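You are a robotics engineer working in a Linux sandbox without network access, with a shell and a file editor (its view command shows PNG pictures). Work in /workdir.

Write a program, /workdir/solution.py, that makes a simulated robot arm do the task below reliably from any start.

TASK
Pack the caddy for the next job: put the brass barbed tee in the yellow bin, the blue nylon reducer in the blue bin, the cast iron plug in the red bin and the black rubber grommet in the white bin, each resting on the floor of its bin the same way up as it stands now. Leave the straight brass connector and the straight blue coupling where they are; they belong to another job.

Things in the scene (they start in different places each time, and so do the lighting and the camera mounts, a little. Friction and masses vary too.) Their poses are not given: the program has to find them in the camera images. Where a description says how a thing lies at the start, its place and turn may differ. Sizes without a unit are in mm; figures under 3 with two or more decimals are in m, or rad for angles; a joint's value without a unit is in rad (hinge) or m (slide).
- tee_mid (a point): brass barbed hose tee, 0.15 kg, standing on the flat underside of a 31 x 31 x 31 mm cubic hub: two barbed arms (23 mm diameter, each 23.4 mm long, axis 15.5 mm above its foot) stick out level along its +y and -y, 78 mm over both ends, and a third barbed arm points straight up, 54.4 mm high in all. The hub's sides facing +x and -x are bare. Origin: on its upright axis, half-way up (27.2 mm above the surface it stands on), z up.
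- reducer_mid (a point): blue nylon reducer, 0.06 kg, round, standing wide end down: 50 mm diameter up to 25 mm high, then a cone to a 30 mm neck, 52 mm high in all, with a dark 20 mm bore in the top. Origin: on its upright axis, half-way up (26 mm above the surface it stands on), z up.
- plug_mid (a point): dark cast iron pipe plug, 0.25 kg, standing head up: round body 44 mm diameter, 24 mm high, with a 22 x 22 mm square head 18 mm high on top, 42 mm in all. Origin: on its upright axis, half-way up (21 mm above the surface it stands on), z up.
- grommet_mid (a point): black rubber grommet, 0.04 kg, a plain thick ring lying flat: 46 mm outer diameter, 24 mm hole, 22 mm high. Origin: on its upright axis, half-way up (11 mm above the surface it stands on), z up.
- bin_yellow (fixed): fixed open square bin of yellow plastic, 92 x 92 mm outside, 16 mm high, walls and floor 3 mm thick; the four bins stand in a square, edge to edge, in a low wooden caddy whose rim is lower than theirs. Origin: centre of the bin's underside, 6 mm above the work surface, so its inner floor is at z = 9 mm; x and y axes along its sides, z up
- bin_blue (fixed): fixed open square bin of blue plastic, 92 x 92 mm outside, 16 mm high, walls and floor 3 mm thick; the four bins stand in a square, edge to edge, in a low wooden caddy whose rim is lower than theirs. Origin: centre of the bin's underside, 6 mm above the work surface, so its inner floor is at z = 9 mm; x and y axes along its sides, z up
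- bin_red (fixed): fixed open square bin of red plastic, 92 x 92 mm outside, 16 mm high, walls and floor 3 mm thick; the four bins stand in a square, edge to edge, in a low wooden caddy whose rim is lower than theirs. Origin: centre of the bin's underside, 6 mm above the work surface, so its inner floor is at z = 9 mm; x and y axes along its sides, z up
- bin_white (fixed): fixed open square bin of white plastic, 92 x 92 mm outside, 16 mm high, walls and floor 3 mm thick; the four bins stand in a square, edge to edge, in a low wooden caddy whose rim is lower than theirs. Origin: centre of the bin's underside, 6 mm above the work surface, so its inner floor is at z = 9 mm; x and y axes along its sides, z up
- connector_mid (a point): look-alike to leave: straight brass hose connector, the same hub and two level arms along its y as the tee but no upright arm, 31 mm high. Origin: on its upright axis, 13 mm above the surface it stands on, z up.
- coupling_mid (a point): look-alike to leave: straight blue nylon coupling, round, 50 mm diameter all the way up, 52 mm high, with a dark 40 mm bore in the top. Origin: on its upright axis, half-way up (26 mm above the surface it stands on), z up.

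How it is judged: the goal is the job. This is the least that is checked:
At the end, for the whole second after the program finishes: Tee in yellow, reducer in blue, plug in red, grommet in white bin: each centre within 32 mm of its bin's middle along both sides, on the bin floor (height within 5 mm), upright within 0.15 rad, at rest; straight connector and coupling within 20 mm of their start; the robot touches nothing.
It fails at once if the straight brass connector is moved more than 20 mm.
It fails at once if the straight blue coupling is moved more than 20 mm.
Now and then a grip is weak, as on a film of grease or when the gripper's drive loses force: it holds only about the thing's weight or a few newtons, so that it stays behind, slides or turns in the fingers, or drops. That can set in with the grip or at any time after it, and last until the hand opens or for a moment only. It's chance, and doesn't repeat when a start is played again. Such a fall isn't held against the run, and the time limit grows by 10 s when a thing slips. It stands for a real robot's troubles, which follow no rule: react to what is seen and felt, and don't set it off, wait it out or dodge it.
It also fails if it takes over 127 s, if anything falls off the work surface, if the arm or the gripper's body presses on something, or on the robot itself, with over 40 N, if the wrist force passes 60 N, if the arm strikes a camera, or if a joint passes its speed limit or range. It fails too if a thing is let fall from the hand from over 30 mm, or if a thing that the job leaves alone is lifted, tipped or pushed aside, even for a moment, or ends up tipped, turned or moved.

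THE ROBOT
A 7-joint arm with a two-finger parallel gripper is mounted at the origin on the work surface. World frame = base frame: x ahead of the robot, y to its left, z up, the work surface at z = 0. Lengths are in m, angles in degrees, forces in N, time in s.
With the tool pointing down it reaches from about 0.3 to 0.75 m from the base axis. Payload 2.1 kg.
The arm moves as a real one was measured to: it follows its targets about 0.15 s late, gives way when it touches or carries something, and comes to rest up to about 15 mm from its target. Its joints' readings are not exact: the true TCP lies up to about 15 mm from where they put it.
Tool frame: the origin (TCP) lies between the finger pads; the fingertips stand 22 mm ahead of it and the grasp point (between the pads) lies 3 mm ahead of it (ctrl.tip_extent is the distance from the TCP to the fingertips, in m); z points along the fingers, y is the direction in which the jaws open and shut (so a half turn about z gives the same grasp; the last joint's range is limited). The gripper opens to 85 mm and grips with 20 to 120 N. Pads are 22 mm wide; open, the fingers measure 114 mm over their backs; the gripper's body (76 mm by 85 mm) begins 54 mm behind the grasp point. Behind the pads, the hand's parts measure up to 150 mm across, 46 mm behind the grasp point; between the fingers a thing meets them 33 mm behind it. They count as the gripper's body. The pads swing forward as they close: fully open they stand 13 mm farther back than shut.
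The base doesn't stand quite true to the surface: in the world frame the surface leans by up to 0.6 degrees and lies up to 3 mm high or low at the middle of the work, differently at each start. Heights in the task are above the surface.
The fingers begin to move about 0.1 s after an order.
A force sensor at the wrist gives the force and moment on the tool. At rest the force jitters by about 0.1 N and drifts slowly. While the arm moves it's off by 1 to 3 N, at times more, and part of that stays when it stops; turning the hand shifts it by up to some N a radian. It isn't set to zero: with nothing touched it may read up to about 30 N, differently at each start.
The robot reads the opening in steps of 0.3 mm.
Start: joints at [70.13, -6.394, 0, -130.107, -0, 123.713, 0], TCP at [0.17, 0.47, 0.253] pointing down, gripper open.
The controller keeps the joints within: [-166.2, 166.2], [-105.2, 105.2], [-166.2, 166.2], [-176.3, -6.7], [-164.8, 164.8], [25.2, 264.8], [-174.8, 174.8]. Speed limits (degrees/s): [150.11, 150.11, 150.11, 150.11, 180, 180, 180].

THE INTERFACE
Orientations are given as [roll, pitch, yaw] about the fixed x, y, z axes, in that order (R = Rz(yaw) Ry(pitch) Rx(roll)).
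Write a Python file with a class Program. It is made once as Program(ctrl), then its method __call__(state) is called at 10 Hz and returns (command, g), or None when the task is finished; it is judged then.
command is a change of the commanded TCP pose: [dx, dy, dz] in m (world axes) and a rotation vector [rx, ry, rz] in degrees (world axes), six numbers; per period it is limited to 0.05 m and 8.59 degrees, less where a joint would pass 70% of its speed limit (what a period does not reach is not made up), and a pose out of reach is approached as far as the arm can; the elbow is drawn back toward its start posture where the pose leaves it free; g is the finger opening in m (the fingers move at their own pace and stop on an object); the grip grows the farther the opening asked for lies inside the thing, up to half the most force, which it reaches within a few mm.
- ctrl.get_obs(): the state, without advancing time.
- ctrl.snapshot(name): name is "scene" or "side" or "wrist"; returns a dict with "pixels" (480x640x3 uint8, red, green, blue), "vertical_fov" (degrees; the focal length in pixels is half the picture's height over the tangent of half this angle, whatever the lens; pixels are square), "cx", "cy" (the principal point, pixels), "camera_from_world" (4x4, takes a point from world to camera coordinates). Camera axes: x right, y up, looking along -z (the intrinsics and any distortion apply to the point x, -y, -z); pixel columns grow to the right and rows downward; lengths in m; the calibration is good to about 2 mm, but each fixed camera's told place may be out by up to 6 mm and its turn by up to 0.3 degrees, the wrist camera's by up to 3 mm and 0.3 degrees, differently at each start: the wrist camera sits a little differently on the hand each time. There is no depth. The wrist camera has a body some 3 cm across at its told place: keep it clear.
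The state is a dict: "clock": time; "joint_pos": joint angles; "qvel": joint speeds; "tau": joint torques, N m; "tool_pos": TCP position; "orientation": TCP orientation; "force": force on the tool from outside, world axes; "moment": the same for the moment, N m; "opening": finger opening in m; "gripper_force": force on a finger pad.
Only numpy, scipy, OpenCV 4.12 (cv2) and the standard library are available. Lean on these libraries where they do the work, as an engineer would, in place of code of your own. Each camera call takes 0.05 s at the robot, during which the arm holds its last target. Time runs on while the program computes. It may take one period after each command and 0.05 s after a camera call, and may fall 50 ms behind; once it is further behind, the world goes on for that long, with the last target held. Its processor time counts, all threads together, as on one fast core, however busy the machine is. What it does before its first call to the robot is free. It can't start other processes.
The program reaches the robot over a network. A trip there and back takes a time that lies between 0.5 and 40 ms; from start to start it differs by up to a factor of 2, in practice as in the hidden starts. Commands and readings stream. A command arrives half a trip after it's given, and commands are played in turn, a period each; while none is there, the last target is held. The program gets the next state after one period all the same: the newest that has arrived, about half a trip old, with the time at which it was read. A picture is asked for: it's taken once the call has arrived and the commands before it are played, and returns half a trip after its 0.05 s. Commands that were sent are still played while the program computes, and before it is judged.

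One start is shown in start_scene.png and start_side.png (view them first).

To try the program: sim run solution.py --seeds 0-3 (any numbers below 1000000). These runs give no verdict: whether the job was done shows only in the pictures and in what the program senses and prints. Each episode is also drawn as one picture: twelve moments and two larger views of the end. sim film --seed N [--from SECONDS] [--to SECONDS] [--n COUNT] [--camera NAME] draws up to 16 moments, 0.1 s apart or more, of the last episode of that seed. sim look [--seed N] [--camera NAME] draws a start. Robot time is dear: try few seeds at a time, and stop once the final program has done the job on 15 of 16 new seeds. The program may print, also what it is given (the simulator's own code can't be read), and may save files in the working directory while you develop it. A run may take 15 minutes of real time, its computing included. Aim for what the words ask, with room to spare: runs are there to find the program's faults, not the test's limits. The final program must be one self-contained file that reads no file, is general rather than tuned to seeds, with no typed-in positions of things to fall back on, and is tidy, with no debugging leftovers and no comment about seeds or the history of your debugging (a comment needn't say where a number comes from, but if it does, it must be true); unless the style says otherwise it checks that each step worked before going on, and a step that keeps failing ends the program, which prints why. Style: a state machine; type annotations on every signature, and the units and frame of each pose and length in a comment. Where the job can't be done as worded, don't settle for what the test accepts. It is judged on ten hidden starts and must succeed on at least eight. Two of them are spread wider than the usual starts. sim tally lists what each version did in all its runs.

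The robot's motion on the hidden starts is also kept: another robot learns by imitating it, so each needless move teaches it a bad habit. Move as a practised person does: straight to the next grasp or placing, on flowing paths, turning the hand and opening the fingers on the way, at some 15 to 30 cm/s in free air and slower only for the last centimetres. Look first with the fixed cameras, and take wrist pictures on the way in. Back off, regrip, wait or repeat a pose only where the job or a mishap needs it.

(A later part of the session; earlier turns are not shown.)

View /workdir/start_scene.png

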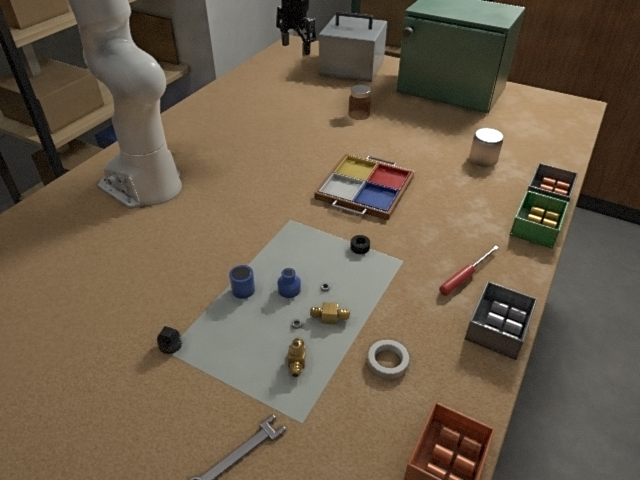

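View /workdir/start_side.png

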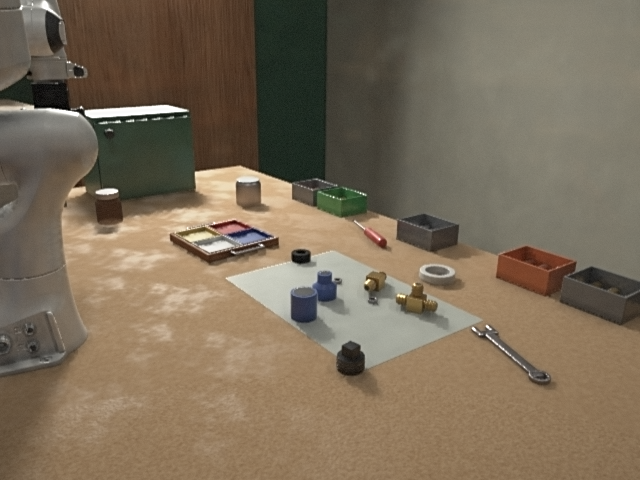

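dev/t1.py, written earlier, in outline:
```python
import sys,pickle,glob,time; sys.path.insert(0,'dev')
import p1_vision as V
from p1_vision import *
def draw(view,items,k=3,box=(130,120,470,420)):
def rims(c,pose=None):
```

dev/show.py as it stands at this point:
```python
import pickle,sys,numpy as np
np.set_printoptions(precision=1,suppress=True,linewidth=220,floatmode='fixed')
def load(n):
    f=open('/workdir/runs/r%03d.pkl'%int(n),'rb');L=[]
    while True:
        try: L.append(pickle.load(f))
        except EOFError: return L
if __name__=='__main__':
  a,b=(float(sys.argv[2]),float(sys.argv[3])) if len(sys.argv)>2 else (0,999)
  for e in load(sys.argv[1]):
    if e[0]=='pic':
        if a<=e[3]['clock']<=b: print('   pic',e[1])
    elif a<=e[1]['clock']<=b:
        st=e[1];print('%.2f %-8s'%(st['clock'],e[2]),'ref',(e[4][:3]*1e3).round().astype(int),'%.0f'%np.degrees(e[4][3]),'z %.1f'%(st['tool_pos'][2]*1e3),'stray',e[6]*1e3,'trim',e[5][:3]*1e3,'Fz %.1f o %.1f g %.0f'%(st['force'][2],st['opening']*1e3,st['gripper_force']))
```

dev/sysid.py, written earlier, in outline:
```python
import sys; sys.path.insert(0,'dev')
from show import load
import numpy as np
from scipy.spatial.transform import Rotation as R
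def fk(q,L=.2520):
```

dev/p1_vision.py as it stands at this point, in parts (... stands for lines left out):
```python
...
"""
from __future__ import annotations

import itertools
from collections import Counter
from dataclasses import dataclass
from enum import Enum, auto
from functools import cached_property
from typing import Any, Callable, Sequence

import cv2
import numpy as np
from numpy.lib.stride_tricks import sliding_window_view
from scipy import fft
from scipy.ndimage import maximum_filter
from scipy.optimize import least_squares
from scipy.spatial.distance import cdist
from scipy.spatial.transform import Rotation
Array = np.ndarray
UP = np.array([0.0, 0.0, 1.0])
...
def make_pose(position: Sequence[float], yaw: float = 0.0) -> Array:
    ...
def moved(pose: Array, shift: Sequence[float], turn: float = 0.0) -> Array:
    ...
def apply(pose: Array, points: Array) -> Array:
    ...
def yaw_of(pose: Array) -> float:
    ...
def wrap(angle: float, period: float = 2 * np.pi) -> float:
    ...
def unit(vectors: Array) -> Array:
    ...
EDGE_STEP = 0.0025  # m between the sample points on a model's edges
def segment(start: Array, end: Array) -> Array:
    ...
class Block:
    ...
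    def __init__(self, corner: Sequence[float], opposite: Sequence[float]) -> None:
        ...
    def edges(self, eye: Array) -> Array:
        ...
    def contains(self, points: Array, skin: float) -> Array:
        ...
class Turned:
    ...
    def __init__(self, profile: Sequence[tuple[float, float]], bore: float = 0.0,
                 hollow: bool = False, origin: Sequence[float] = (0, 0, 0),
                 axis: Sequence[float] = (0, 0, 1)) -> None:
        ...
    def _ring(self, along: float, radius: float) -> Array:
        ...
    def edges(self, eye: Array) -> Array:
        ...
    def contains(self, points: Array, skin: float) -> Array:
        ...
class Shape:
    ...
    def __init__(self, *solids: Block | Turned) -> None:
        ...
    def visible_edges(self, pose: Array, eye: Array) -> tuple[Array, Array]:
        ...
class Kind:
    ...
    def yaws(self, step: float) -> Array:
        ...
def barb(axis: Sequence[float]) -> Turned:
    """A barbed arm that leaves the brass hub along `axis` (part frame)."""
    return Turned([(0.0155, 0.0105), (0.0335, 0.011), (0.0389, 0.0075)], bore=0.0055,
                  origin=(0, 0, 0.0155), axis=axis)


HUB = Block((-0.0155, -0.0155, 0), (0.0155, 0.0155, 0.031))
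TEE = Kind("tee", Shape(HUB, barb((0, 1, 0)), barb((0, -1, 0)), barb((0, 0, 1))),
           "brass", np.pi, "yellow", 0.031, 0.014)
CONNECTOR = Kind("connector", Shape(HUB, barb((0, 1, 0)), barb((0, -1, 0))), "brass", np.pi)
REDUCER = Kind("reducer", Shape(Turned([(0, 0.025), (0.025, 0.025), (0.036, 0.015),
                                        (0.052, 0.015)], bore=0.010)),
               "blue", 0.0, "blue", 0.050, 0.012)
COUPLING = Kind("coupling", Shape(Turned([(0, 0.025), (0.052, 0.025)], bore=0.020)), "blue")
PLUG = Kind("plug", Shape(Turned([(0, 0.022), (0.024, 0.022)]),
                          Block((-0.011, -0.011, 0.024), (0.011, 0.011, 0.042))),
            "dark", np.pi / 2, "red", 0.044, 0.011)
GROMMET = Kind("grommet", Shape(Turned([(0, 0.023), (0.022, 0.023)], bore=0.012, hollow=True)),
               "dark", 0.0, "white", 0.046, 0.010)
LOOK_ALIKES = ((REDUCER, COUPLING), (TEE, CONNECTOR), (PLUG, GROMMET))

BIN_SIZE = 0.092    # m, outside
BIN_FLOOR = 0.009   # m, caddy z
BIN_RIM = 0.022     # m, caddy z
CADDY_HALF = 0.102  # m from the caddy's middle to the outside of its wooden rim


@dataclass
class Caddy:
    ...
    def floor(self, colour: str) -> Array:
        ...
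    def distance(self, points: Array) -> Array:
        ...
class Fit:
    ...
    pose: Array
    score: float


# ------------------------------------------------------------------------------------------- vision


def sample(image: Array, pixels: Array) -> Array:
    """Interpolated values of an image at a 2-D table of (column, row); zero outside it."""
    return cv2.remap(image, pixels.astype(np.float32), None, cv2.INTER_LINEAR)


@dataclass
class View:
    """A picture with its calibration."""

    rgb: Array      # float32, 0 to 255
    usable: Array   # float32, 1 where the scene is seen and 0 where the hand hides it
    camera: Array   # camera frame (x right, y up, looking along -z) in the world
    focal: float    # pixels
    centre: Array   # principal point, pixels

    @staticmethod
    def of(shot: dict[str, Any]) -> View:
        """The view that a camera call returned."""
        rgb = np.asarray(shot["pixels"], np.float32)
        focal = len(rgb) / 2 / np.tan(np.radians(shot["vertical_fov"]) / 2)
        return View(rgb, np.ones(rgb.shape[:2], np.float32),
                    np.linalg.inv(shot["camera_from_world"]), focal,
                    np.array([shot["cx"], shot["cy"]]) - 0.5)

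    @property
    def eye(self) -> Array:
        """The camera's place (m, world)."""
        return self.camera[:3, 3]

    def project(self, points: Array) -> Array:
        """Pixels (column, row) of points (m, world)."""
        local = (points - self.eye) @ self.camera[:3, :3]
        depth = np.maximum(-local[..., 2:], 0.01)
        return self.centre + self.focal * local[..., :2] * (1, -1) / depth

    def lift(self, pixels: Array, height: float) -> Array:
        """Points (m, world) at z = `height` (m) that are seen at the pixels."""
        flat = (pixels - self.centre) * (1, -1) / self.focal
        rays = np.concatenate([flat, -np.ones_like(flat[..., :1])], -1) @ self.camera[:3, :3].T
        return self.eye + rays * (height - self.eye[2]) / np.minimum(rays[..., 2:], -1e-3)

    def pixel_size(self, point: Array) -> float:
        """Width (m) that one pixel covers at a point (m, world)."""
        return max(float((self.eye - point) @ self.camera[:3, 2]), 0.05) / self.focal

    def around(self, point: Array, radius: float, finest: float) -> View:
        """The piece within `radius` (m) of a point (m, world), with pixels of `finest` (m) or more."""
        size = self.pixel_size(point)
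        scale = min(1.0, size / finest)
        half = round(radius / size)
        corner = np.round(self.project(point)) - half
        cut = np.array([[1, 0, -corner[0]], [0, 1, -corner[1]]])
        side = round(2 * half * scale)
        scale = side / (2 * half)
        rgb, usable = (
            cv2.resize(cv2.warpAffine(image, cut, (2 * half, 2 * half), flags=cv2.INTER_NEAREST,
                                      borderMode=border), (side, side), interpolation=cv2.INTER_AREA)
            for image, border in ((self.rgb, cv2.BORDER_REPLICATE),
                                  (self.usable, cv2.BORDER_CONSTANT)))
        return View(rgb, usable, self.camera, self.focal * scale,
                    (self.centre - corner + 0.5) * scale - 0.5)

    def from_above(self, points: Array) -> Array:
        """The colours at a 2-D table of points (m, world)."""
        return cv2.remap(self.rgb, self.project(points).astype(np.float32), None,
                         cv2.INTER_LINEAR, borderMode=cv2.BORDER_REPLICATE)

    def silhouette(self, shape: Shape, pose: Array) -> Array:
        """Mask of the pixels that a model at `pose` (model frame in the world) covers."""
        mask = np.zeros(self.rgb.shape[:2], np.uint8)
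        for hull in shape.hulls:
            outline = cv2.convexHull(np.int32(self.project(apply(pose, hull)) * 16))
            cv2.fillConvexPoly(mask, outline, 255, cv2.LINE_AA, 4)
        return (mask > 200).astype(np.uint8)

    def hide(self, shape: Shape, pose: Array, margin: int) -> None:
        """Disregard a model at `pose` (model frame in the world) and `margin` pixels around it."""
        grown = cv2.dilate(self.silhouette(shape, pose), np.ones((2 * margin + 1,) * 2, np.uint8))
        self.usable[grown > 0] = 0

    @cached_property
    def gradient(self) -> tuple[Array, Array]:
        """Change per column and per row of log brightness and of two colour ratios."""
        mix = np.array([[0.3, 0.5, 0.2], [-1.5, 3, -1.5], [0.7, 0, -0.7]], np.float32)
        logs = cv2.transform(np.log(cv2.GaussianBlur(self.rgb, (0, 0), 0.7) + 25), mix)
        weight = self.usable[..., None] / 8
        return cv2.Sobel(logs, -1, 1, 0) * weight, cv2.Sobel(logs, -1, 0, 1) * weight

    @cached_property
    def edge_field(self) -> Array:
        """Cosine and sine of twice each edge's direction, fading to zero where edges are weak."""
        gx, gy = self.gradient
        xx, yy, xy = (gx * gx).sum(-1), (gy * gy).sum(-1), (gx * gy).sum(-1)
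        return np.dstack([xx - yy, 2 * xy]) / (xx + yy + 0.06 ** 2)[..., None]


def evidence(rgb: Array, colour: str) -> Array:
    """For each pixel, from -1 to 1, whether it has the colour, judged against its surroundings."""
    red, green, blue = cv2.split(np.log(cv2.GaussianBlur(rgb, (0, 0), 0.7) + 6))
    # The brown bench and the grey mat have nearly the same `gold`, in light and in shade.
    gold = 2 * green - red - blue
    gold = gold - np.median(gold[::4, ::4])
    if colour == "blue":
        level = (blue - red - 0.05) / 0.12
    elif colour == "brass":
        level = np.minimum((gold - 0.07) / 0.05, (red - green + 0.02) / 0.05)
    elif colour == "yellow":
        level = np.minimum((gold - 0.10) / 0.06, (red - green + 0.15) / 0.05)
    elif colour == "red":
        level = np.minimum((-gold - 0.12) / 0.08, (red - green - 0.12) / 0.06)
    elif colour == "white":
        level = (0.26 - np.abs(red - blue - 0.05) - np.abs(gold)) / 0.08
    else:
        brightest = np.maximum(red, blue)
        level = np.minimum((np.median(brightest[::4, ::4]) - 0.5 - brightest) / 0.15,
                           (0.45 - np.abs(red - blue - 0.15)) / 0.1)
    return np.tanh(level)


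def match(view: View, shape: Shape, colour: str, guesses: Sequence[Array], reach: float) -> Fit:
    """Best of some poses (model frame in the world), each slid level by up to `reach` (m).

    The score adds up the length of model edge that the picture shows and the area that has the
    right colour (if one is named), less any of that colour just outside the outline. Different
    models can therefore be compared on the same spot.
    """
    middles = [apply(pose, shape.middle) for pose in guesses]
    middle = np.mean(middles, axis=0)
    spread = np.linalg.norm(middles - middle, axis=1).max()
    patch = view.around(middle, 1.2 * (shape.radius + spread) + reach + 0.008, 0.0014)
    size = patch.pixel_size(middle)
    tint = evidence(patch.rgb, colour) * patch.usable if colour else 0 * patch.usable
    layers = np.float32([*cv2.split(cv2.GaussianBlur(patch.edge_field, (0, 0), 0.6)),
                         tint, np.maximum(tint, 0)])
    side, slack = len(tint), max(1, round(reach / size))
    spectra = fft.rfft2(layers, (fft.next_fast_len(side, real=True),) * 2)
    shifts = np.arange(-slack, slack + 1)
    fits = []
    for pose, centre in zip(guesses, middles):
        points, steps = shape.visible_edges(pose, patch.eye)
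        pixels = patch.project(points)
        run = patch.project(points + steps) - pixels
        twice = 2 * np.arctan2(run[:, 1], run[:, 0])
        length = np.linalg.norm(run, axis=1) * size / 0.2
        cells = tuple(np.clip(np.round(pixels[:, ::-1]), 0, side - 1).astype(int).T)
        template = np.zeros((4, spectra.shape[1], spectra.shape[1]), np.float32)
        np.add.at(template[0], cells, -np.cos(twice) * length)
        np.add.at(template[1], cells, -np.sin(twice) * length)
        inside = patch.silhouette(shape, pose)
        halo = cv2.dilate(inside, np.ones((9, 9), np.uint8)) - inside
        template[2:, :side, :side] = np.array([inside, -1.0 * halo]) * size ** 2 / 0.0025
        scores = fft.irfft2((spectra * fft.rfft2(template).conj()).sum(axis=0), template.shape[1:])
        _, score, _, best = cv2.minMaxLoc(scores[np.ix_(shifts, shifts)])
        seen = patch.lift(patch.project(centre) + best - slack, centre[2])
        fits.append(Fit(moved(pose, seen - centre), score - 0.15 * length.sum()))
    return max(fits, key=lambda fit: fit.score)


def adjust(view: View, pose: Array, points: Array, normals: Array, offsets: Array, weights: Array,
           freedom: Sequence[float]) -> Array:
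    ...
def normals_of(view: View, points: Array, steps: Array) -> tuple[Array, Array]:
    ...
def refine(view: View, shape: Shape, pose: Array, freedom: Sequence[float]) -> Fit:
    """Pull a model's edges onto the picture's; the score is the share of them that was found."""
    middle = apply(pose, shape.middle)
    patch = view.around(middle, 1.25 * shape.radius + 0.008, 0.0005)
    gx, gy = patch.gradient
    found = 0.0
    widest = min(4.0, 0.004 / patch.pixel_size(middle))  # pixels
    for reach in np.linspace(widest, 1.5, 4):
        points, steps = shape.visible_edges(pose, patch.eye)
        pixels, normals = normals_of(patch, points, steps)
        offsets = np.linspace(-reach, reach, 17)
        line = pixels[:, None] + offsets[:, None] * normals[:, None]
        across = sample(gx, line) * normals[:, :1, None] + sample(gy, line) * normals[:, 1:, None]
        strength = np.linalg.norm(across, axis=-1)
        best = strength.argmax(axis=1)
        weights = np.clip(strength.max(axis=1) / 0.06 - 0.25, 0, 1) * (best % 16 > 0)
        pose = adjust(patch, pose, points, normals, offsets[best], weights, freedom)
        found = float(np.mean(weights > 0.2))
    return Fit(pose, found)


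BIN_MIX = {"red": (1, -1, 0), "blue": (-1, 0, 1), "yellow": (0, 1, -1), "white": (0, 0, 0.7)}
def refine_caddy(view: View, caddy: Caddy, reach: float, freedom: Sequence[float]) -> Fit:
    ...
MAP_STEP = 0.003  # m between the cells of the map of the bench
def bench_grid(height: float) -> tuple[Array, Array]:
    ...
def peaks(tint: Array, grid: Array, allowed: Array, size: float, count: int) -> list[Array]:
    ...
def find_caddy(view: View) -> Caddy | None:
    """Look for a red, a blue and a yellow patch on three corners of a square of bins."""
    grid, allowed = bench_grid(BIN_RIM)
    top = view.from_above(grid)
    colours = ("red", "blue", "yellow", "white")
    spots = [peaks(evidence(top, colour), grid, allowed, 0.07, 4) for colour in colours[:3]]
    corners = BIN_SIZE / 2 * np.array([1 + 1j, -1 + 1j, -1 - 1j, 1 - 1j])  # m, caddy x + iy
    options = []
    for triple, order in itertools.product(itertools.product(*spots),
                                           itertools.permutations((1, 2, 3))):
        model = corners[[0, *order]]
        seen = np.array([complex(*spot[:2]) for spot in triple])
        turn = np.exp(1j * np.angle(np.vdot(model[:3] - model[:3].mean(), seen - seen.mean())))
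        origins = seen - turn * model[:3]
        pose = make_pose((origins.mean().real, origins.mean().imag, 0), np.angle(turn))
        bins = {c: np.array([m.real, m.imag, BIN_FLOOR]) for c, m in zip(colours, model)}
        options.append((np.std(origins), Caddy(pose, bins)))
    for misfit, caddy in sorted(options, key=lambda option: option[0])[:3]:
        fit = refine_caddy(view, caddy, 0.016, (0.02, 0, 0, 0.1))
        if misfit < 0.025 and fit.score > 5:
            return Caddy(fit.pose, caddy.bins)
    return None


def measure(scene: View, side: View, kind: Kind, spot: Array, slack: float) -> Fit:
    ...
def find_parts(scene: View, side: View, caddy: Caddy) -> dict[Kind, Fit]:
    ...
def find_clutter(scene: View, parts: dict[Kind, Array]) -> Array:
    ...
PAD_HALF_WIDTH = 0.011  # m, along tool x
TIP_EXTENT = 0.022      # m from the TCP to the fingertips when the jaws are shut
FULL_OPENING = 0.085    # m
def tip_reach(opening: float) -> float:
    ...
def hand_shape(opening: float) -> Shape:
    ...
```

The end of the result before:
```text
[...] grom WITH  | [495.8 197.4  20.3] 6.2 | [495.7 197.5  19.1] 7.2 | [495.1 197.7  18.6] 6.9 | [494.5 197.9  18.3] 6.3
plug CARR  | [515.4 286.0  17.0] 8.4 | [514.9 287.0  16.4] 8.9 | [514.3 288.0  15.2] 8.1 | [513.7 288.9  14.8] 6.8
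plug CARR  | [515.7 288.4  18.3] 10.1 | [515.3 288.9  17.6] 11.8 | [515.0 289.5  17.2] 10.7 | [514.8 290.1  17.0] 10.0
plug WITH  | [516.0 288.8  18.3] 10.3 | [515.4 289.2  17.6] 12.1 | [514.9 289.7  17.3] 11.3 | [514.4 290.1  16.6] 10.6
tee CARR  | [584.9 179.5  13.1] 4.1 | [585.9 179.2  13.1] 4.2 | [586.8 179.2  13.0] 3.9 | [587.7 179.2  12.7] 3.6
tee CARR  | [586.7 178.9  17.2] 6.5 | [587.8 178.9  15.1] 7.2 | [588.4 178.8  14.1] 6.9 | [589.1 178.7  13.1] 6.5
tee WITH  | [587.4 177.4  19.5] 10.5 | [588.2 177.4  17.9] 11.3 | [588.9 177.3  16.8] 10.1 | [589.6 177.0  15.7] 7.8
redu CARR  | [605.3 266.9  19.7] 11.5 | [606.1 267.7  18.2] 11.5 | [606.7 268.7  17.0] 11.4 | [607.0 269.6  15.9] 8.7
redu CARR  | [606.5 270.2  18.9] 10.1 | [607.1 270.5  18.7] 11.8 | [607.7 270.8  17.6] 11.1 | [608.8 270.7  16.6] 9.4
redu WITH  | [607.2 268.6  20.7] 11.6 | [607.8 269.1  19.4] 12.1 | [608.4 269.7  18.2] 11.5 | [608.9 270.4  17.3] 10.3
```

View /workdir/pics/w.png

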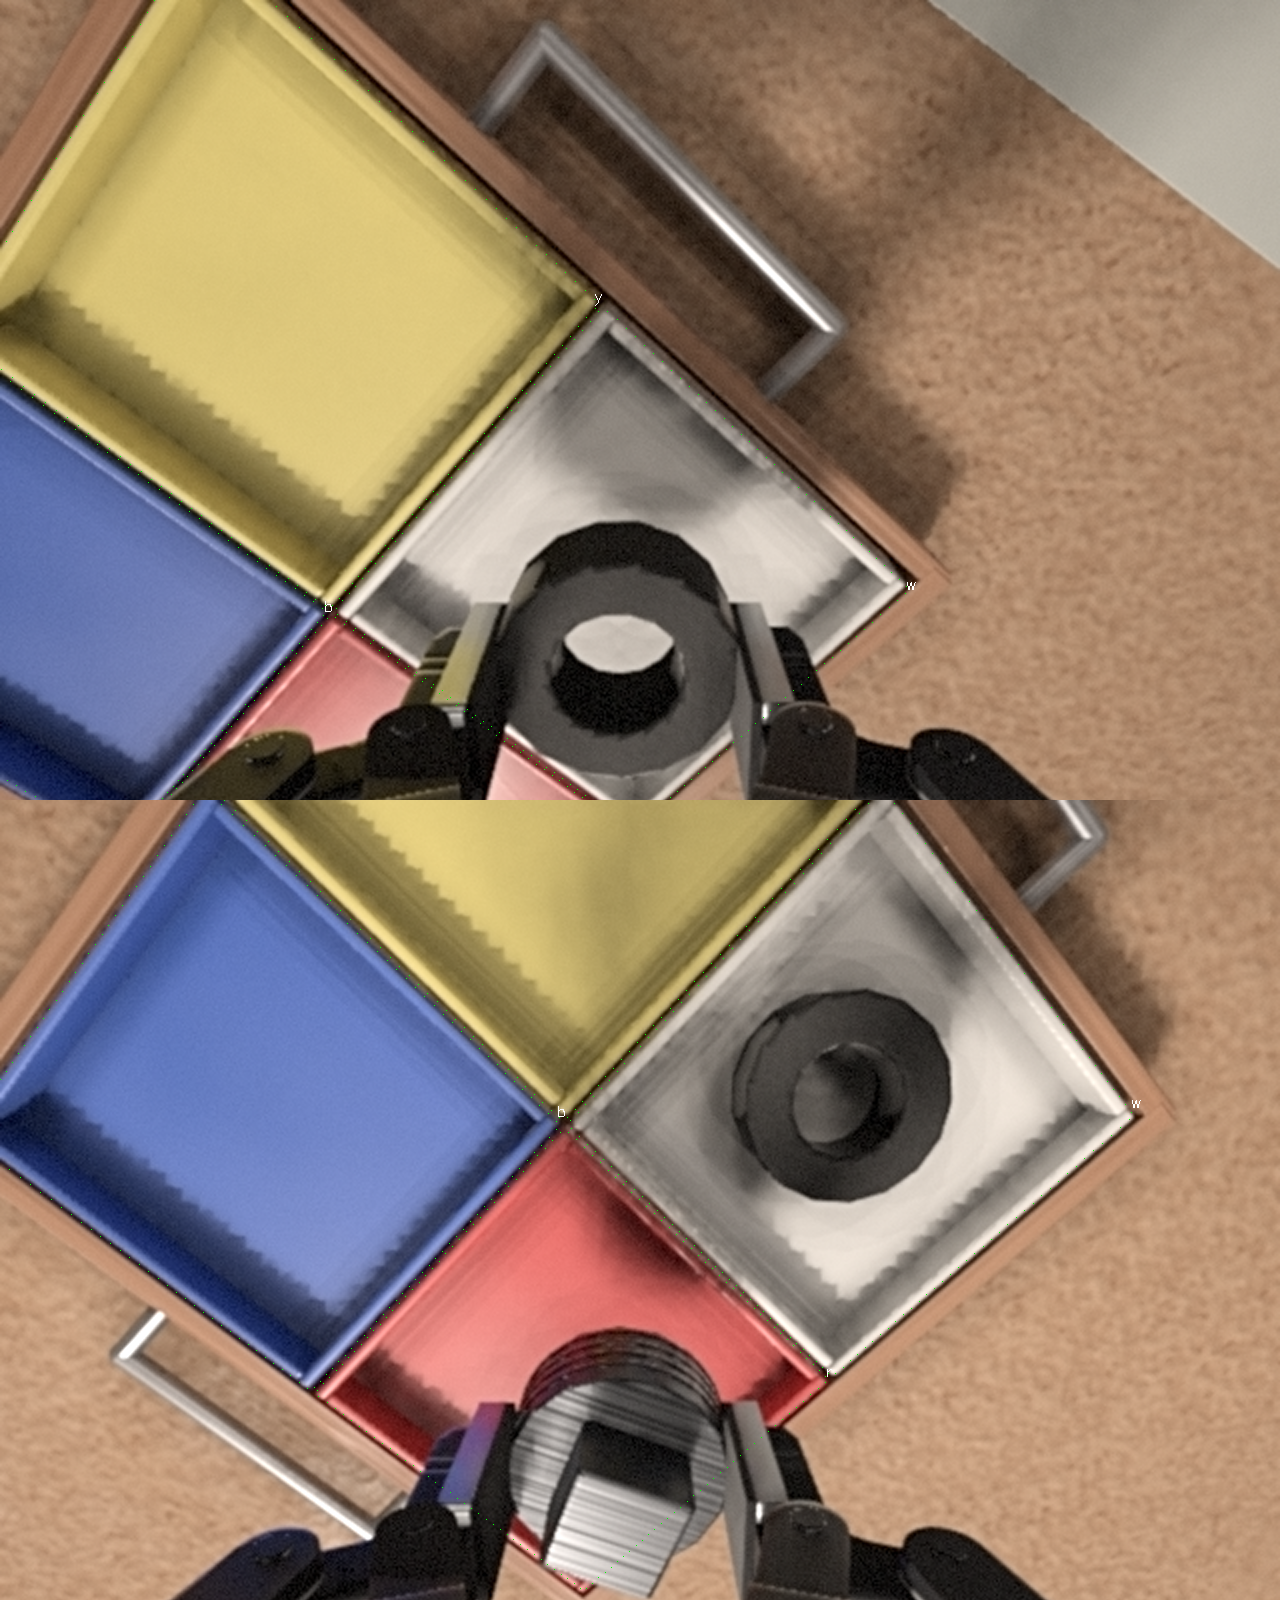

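```bash
cd /workdir; cat > dev/t7.py <<'E'
import sys; sys.path.insert(0,'dev')
from t1 import *
from show import load
np.set_printoptions(precision=1,suppress=True,linewidth=200)
K={k.name:k for p in LOOK_ALIKES for k in p}
L=[e for e in load(sys.argv[1]) if e[0]=='pic' and e[4] in('CARRY','SET_DOWN','WITHDRAW')]
ims={}
for e in L:
    v=View.of(e[2]);tool=v.camera@np.linalg.inv(e[10]);v.hide(hand_shape(e[3]['opening']),tool,8)
    if e[4]!='WITHDRAW': v.hide(K[e[5]].shape,tool@e[9],12)
    c=Caddy(e[7],{k:np.r_[np.sign(b[:2])*.0465,b[2]] for k,b in e[8].items()})
    c.pose=refine_caddy(v,c,.02,(.01,.008,.004,.05)).pose
    for k,p in e[6].items():
        k=K[k]
        if c.distance(p[:3,3])>0: continue
        p=make_pose(c.floor(k.bin_colour),yaw_of(p));u=v.project(apply(p,k.shape.middle)).astype(int)
        if not(70<u[0]<570 and 70<u[1]<330): continue
        m=match(v,k.shape,'',[moved(p,(0,0,0),y) for y in (k.yaws(.2) if k is PLUG else [0])],.015);f=refine(v,k.shape,m.pose,(.005,0,0,.1));g=refine(v,k.shape,f.pose,(.005,.01,0,.1))
        print(k.name,u,(f.pose-p)[:3,3]*1e3,(g.pose-p)[:3,3]*1e3,'%.2f'%m.score)
        ims.setdefault(k.name,[]).append(draw(v,[('',k.shape.visible_edges(f.pose,v.eye)[0])],4,(u[0]-70,u[1]-70,u[0]+70,u[1]+70)))
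x=[ims['grommet'][0],ims['grommet'][2],ims['grommet'][-2],ims['plug'][0],ims['plug'][-2],ims['reducer'][0]]
cv2.imwrite('pics/w.png',np.vstack([np.hstack(x[:3]),np.hstack(x[3:])]))
E
python3 dev/t7.py 0 | sort -s -k1,1
```

View /workdir/pics/w.png

```text
grommet [341 302] [ 5.9 -0.2  0.0] [ 4.8  2.0 -8.7] 0.66
grommet [416 249] [ 4.8 -1.1 -0.0] [ 2.6 -0.6 -8.3] 0.85
grommet [424 158] [ 5.2 -1.8  0.0] [ 4.4 -2.2 -6.7] 0.73
grommet [490 161] [ 5.2 -1.5  0.0] [ 3.6 -3.0 -7.5] 0.83
grommet [485 289] [ 6.7 -0.1  0.0] [ 6.7  2.9 -5.1] 0.60
grommet [436 176] [ 6.5 -0.6 -0.0] [ 6.4  0.3 -5.4] 0.77
grommet [453 119] [ 6.4 -0.1  0.0] [ 5.6  0.9 -7.5] 0.80
grommet [400 108] [ 6.6 -0.3 -0.0] [ 5.4  0.2 -9.3] 0.86
plug [340 301] [ 4.4  2.2 -0.0] [ 3.5  4.7 -5.6] 0.91
plug [559 316] [6.1 3.2 0.0] [ 6.2  5.2 -2.7] 0.86
plug [509 227] [6.2 3.2 0.0] [ 5.6  5.8 -4.9] 0.97
plug [460 179] [6.2 3.0 0.0] [ 5.2  5.1 -5.9] 0.91
plug [454 111] [ 5.0  2.7 -0.0] [ 4.6  4.4 -7.3] 0.91
reducer [311 252] [-1.4 -1.0  0.0] [-0.8 -0.6 -1.7] 0.64
tee [315 261] [-1.9 -1.2  0.0] [-1.4 -0.9 -1.1] 0.79
tee [281 233] [-1.7 -1.5  0.0] [-1.4 -1.1 -3.4] 0.31
tee [133 181] [-2.4 -2.0 -0.0] [-1.9 -2.7 -2.1] 0.79
tee [158 113] [-2.0 -2.0  0.0] [-2.1 -2.3 -0.8] 0.68
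```

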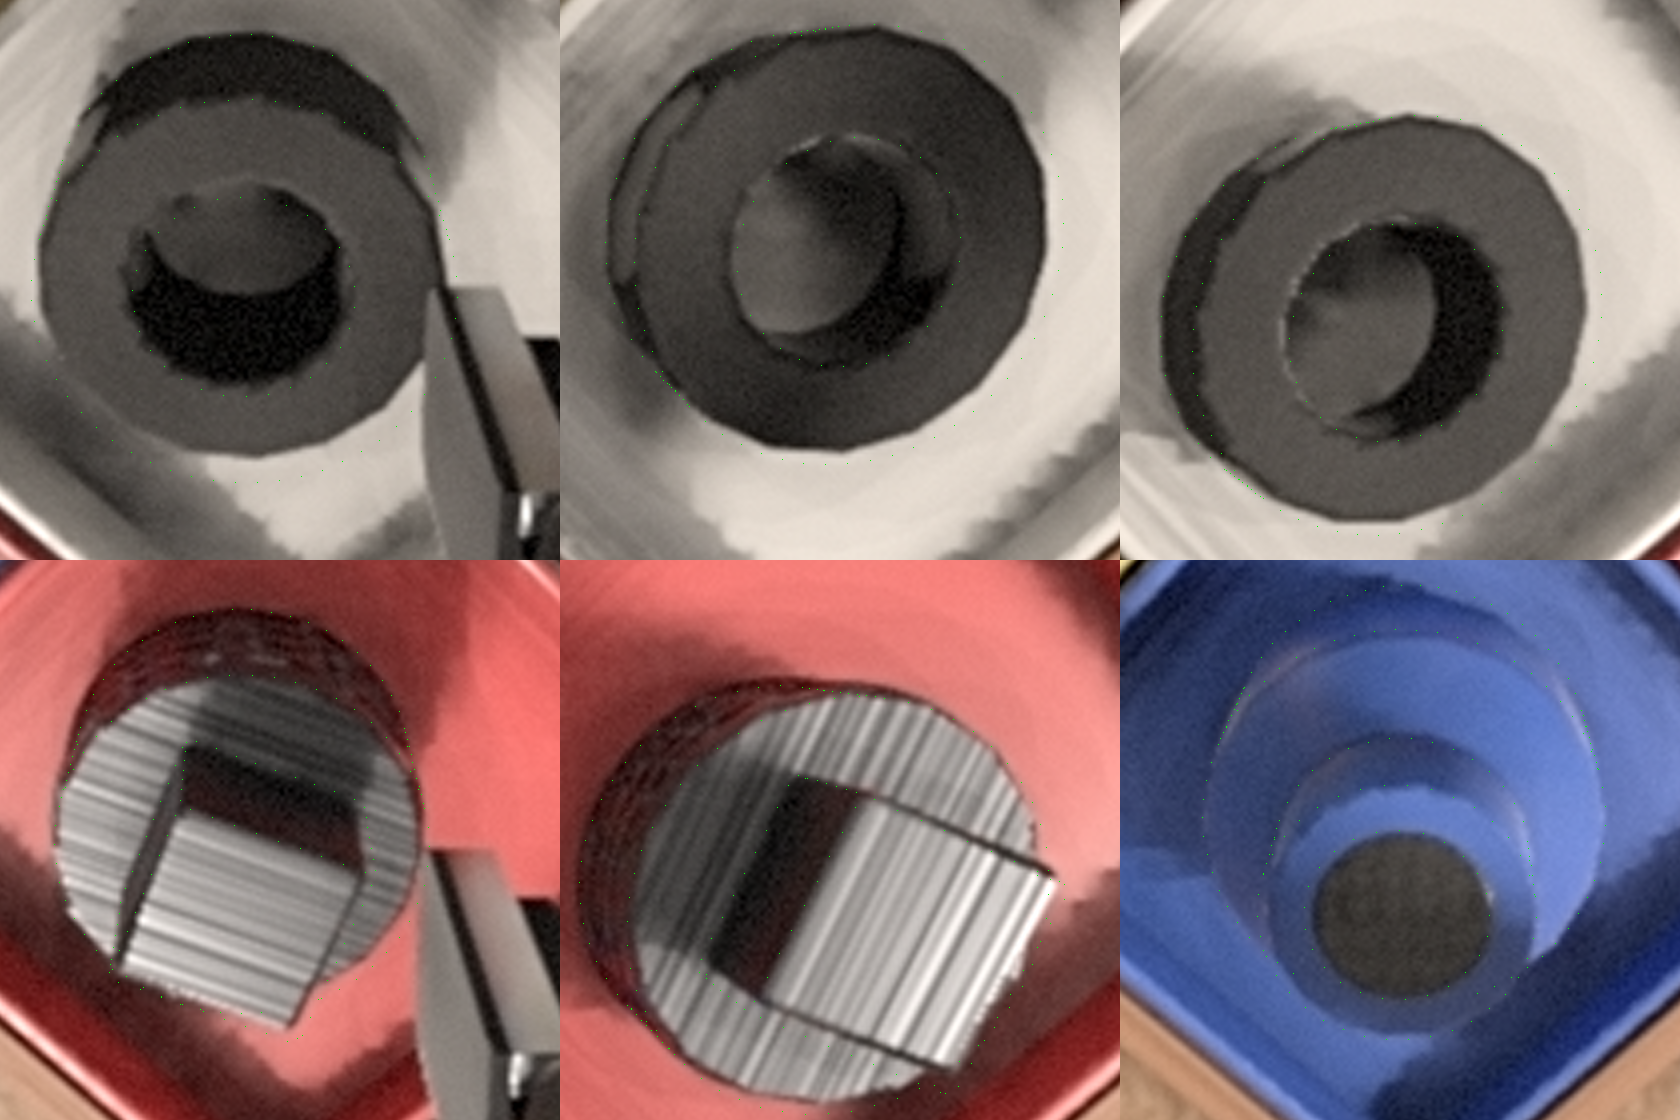

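```bash
cd /workdir; python3 - <<'E'
s=open('dev/p1_vision.py').read()
a=s.index("    @cached_property\n    def gradient");b=s.index("def evidence(")
s=s[:a]+'''    def edge_field(self) -> Array:
        """Cosine and sine of twice each edge's direction, fading to zero where edges are weak."""
        logs = cv2.transform(np.log(cv2.GaussianBlur(self.rgb, (0, 0), 0.7) + 25), CONTRASTS)
        gx, gy = (cv2.Sobel(logs, -1, *order) * self.usable[..., None] / 8
                  for order in ((1, 0), (0, 1)))
        xx, yy, xy = (gx * gx).sum(-1), (gy * gy).sum(-1), (gx * gy).sum(-1)
        field = np.dstack([xx - yy, 2 * xy]) / (xx + yy + 0.06 ** 2)[..., None]
        return cv2.GaussianBlur(field, (0, 0), 0.6)


'''+s[b:]
s=s.replace("*cv2.split(cv2.GaussianBlur(patch.edge_field, (0, 0), 0.6)),\n                         tint,","*cv2.split(patch.edge_field()), tint,")
s=s.replace("from functools import cached_property\n","")
s=s.replace('''

def sample(image''','''
# Mixes of red, green and blue in which edges are sought: brightness and two colour differences.
CONTRASTS = np.float32([[0.3, 0.5, 0.2], [-1.5, 3, -1.5], [0.7, 0, -0.7]])


def sample(image''')
s=s.replace("    gx, gy = patch.gradient\n","    contrasts = cv2.transform(cv2.GaussianBlur(patch.rgb, (0, 0), 0.7), CONTRASTS)\n")
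s=s.replace('''        across = sample(gx, line) * normals[:, :1, None] + sample(gy, line) * normals[:, 1:, None]
        strength = np.linalg.norm(across, axis=-1)
''','''        ahead, behind = (sample(contrasts, line + way * normals[:, None]) for way in (0.8, -0.8))
        level = (ahead + behind)[..., 0].mean(axis=1, keepdims=True) / 2 + 25
        strength = np.linalg.norm(ahead - behind, axis=-1) / (1.6 * level) * sample(patch.usable, line)
''')
s=s.replace("corners = BIN_SIZE / 2 *","corners = BIN_PITCH / 2 *").replace("BIN_FLOOR = ","BIN_PITCH = 0.093   # m between the middles of two bins\nBIN_FLOOR = ")
s=s.replace('Turned([(0, 0.023), (0.022, 0.023)], bore=0.012,','Turned([(0, 0.0225), (0.022, 0.0225)], bore=0.012,').replace("Turned([(0, 0.022), (0.024, 0.022)])","Turned([(0, 0.0217), (0.024, 0.0217)])")
open('dev/p1_vision.py','w').write(s)
E
python3 dev/t7.py 0 | sort -s -k1,1; python3 dev/t3.py | sort -s -k2,2 | grep -E "grommet|plug|tee|reducer" | cut -c1-45|paste - - -
cat > dev/sysid2.py <<'E'
import sys; sys.path.insert(0,'dev')
from sysid import *
def prep(n,LAG=.19):
    L=[e for e in load(n) if e[0]=='tick' and e[-1] is not None]
    t=np.array([e[1]['clock'] for e in L]);q=np.radians([e[1]['joint_pos'] for e in L])
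    c=np.array([e[-1][0] for e in L]);c[:,3:]=np.radians(c[:,3:])
    P=np.array(L[0][1]['tool_pos']);Rm=R.from_euler('xyz',L[0][1]['orientation'],degrees=True);Ps=[P];Rs=[Rm]
    for x in c: Ps.append(Ps[-1]+x[:3]);Rs.append(R.from_rotvec(x[3:])*Rs[-1])
    Js=np.array([fk(x,.258)[2] for x in q]);dq=np.array([np.linalg.pinv(J)@x for J,x in zip(Js,c)])
    tt=np.repeat(t[1:],2);tt[::2]-=.0999;idx=np.c_[np.arange(len(t)-1),np.arange(1,len(t))].ravel()
    def at(X,when): return np.stack([np.interp(when,tt,np.array(X)[idx,i]) for i in range(np.shape(X)[1])],1)
    Q=np.vstack([0*dq[:1],np.cumsum(dq,0)])
    S=[np.zeros(7)]
    for x in dq: S.append(np.clip(S[-1]+x/.01,-1,1))
    k=at(np.arange(len(Ps))[:,None],t-LAG)[:,0]
    from scipy.spatial.transform import Slerp
    Rd=Slerp(np.arange(len(Rs)),R.concatenate(Rs))(k)
    e=np.c_[np.array([x[1]['tool_pos'] for x in L])-at(Ps,t-LAG),(R.from_euler('xyz',[x[1]['orientation'] for x in L],degrees=True)*Rd.inv()).as_rotvec()]
    h=.1;v=(at(Q,t-LAG+h)-at(Q,t-LAG-h))/2/h;a=(at(Q,t-LAG+h)+at(Q,t-LAG-h)-2*at(Q,t-LAG))/h/h;s=at(S,t-LAG)
    ok=np.array([x[2] in('REACH','CARRY','DESCEND','WITHDRAW') for x in L]);ok[:8]=False
    return Js[ok],v[ok],a[ok],s[ok],e[ok]
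D=[prep(n) for n in sys.argv[1:]]
for sel in ([[i] for i in range(len(D))]+[range(len(D))] if len(D)>1 else [[0]]):
  J,v,a,s,e=[np.concatenate([D[i][k] for i in sel]) for k in range(5)]
  W=np.array([1,1,1,.15,.15,.15])
  print('raw',e.std(0)*1e3)
  for name,F in (('v+s',[v,s]),('v+s+a',[v,s,a])):
    A=np.concatenate([-J*f[:,None,:] for f in F]+[np.tile(np.eye(6),(len(J),1,1))],2)
    x=np.linalg.lstsq((A*W[:,None]).reshape(-1,A.shape[2]),(e*W).ravel(),rcond=None)[0]
    print(name,'res',(e-A@x).std(0)*1e3);print('  lag',x[:7],'fric',x[7:14]*1e3,'acc' if len(F)>2 else '',x[14:-6]*1e3)
E
python3 dev/sysid2.py 0
```

```text
grommet [341 302] [ 6.6 -0.8  0.0] [ 6.0  0.6 -4.8] 0.68
grommet [416 249] [ 5.7 -1.6 -0.0] [ 4.9 -1.3 -3.0] 0.89
grommet [424 158] [ 6.0 -1.6  0.0] [ 5.6 -1.8 -2.2] 0.70
grommet [490 161] [ 5.8 -1.9  0.0] [ 5.2 -2.2 -2.9] 0.87
grommet [485 289] [ 6.6 -0.8  0.0] [ 6.6 -0.4 -0.6] 0.66
grommet [436 176] [ 6.6 -1.6 -0.0] [ 6.5 -1.2 -1.1] 0.84
grommet [453 119] [ 6.4 -0.8  0.0] [ 6.3 -0.6 -2.3] 0.84
grommet [400 108] [ 6.3 -0.8 -0.0] [ 6.1 -0.8 -3.3] 0.90
plug [340 301] [ 4.5  2.1 -0.0] [ 4.1  3.6 -3.5] 0.91
plug [559 316] [6.1 2.9 0.0] [ 6.2  4.1 -1.7] 0.88
plug [509 227] [6.1 2.8 0.0] [ 5.8  5.4 -5.0] 0.94
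plug [460 179] [6.4 2.0 0.0] [ 5.2  4.0 -3.9] 0.91
plug [454 111] [ 6.2  1.8 -0.0] [6.3 1.3 1.5] 0.91
reducer [311 252] [-1.5 -1.0  0.0] [-0.0  0.2 -4.0] 0.64
tee [315 261] [-1.8 -1.1  0.0] [-1.1 -0.7 -1.6] 0.79
tee [281 233] [-1.7 -1.4  0.0] [-1.5 -1.0 -3.7] 0.31
tee [133 181] [-2.3 -2.1 -0.0] [-1.7 -2.9 -2.5] 0.79
tee [158 113] [-2.0 -1.9  0.0] [-2.0 -2.0 -0.4] 0.68
3 grommet h 182 [ 18.3 -16.5   9.6] -0.0  m 1	4 grommet h 160 [ 16.7 -18.4   9.6] 0.0  m 1.	7 grommet h 150 [ 14.3 -19.6   6.1] -0.0  m 1
8 grommet h 157 [ 13.1 -18.6   3.4] -0.0  m 1	9 grommet h 144 [ 13.2 -17.9   3.2] -0.0  m 1	10 grommet h 114 [ 13.1 -16.7   3.3] -0.0  m 
11 grommet h 100 [ 12.8 -16.2   3.7] -0.0  m 	12 grommet h 102 [ 12.7 -16.4   3.8] -0.0  m 	13 grommet h 119 [ 10.8 -18.8   5. ] -0.0  m 
15 plug h 156 [  8.3 -19.9   6.5] -4.2  m 1.1	16 plug h 158 [  6.9 -20.6   7.9] -6.0  m 1.1	17 plug h 141 [  6.9 -20.3   7.8] -4.5  m 1.1
18 plug h 112 [  7.1 -19.3   7.6] -4.0  m 1.1	19 plug h 99 [  7.3 -19.1   7.3] -4.8  m 1.17	20 plug h 98 [  7.  -18.9   7.6] -4.9  m 1.14
21 plug h 109 [  5.2 -18.8   4.9] -1.0  m 1.2	22 reducer h 128 [  6.7 -18.2   7.5] -0.0  m 	23 reducer h 147 [  4.5 -16.4   4.2] -0.0  m 
24 reducer h 159 [  2.8 -15.5   3.2] -0.0  m 	25 reducer h 141 [  2.8 -15.1   4. ] -0.0  m 	26 reducer h 112 [  3.2 -14.1   4.2] -0.0  m 
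27 reducer h 99 [  3.4 -13.7   4.3] -0.0  m 1	28 reducer h 99 [  3.3 -13.7   4.5] 0.0  m 1.	29 reducer h 113 [  8.6 -14.   -4.3] 0.0  m 0
30 reducer h 139 [  7.3 -11.1   3.3] -0.0  m 	29 tee h 113 [  2.6 -16.7   0.5] 0.9  m 1.48 	30 tee h 139 [  4.8 -14.2   0.3] 1.1  m 1.02 
31 tee h 157 [  6.4 -13.4   0.9] 1.9  m 1.03 	32 tee h 143 [  6.6 -13.    1.6] 1.8  m 1.05 	33 tee h 113 [  6.7 -12.3   2.8] 1.6  m 1.09 
34 tee h 100 [  7.  -11.7   2. ] 1.7  m 0.99 	35 tee h 148 [  6.6 -12.3   0.1] 1.8  m 1.13 	
raw [ 6.177  6.244  3.448 15.593 20.834 17.567]
v+s res [ 3.033  2.154  2.998  9.050 14.375  9.934]
  lag [-0.023  0.040 -0.022  0.042  0.004  0.061  0.005] fric [-2.075  3.226 -1.880  3.709 15.179 13.655 16.356]  []
v+s+a res [ 2.913  2.072  2.933  8.980 14.245  9.455]
  lag [-0.022  0.040 -0.022  0.042  0.007  0.066  0.006] fric [-2.094  2.947 -2.006  3.388 15.059 12.446 16.085] acc [-0.556 -2.214 -0.756 -2.248 -2.106 -5.774 -3.148]
```

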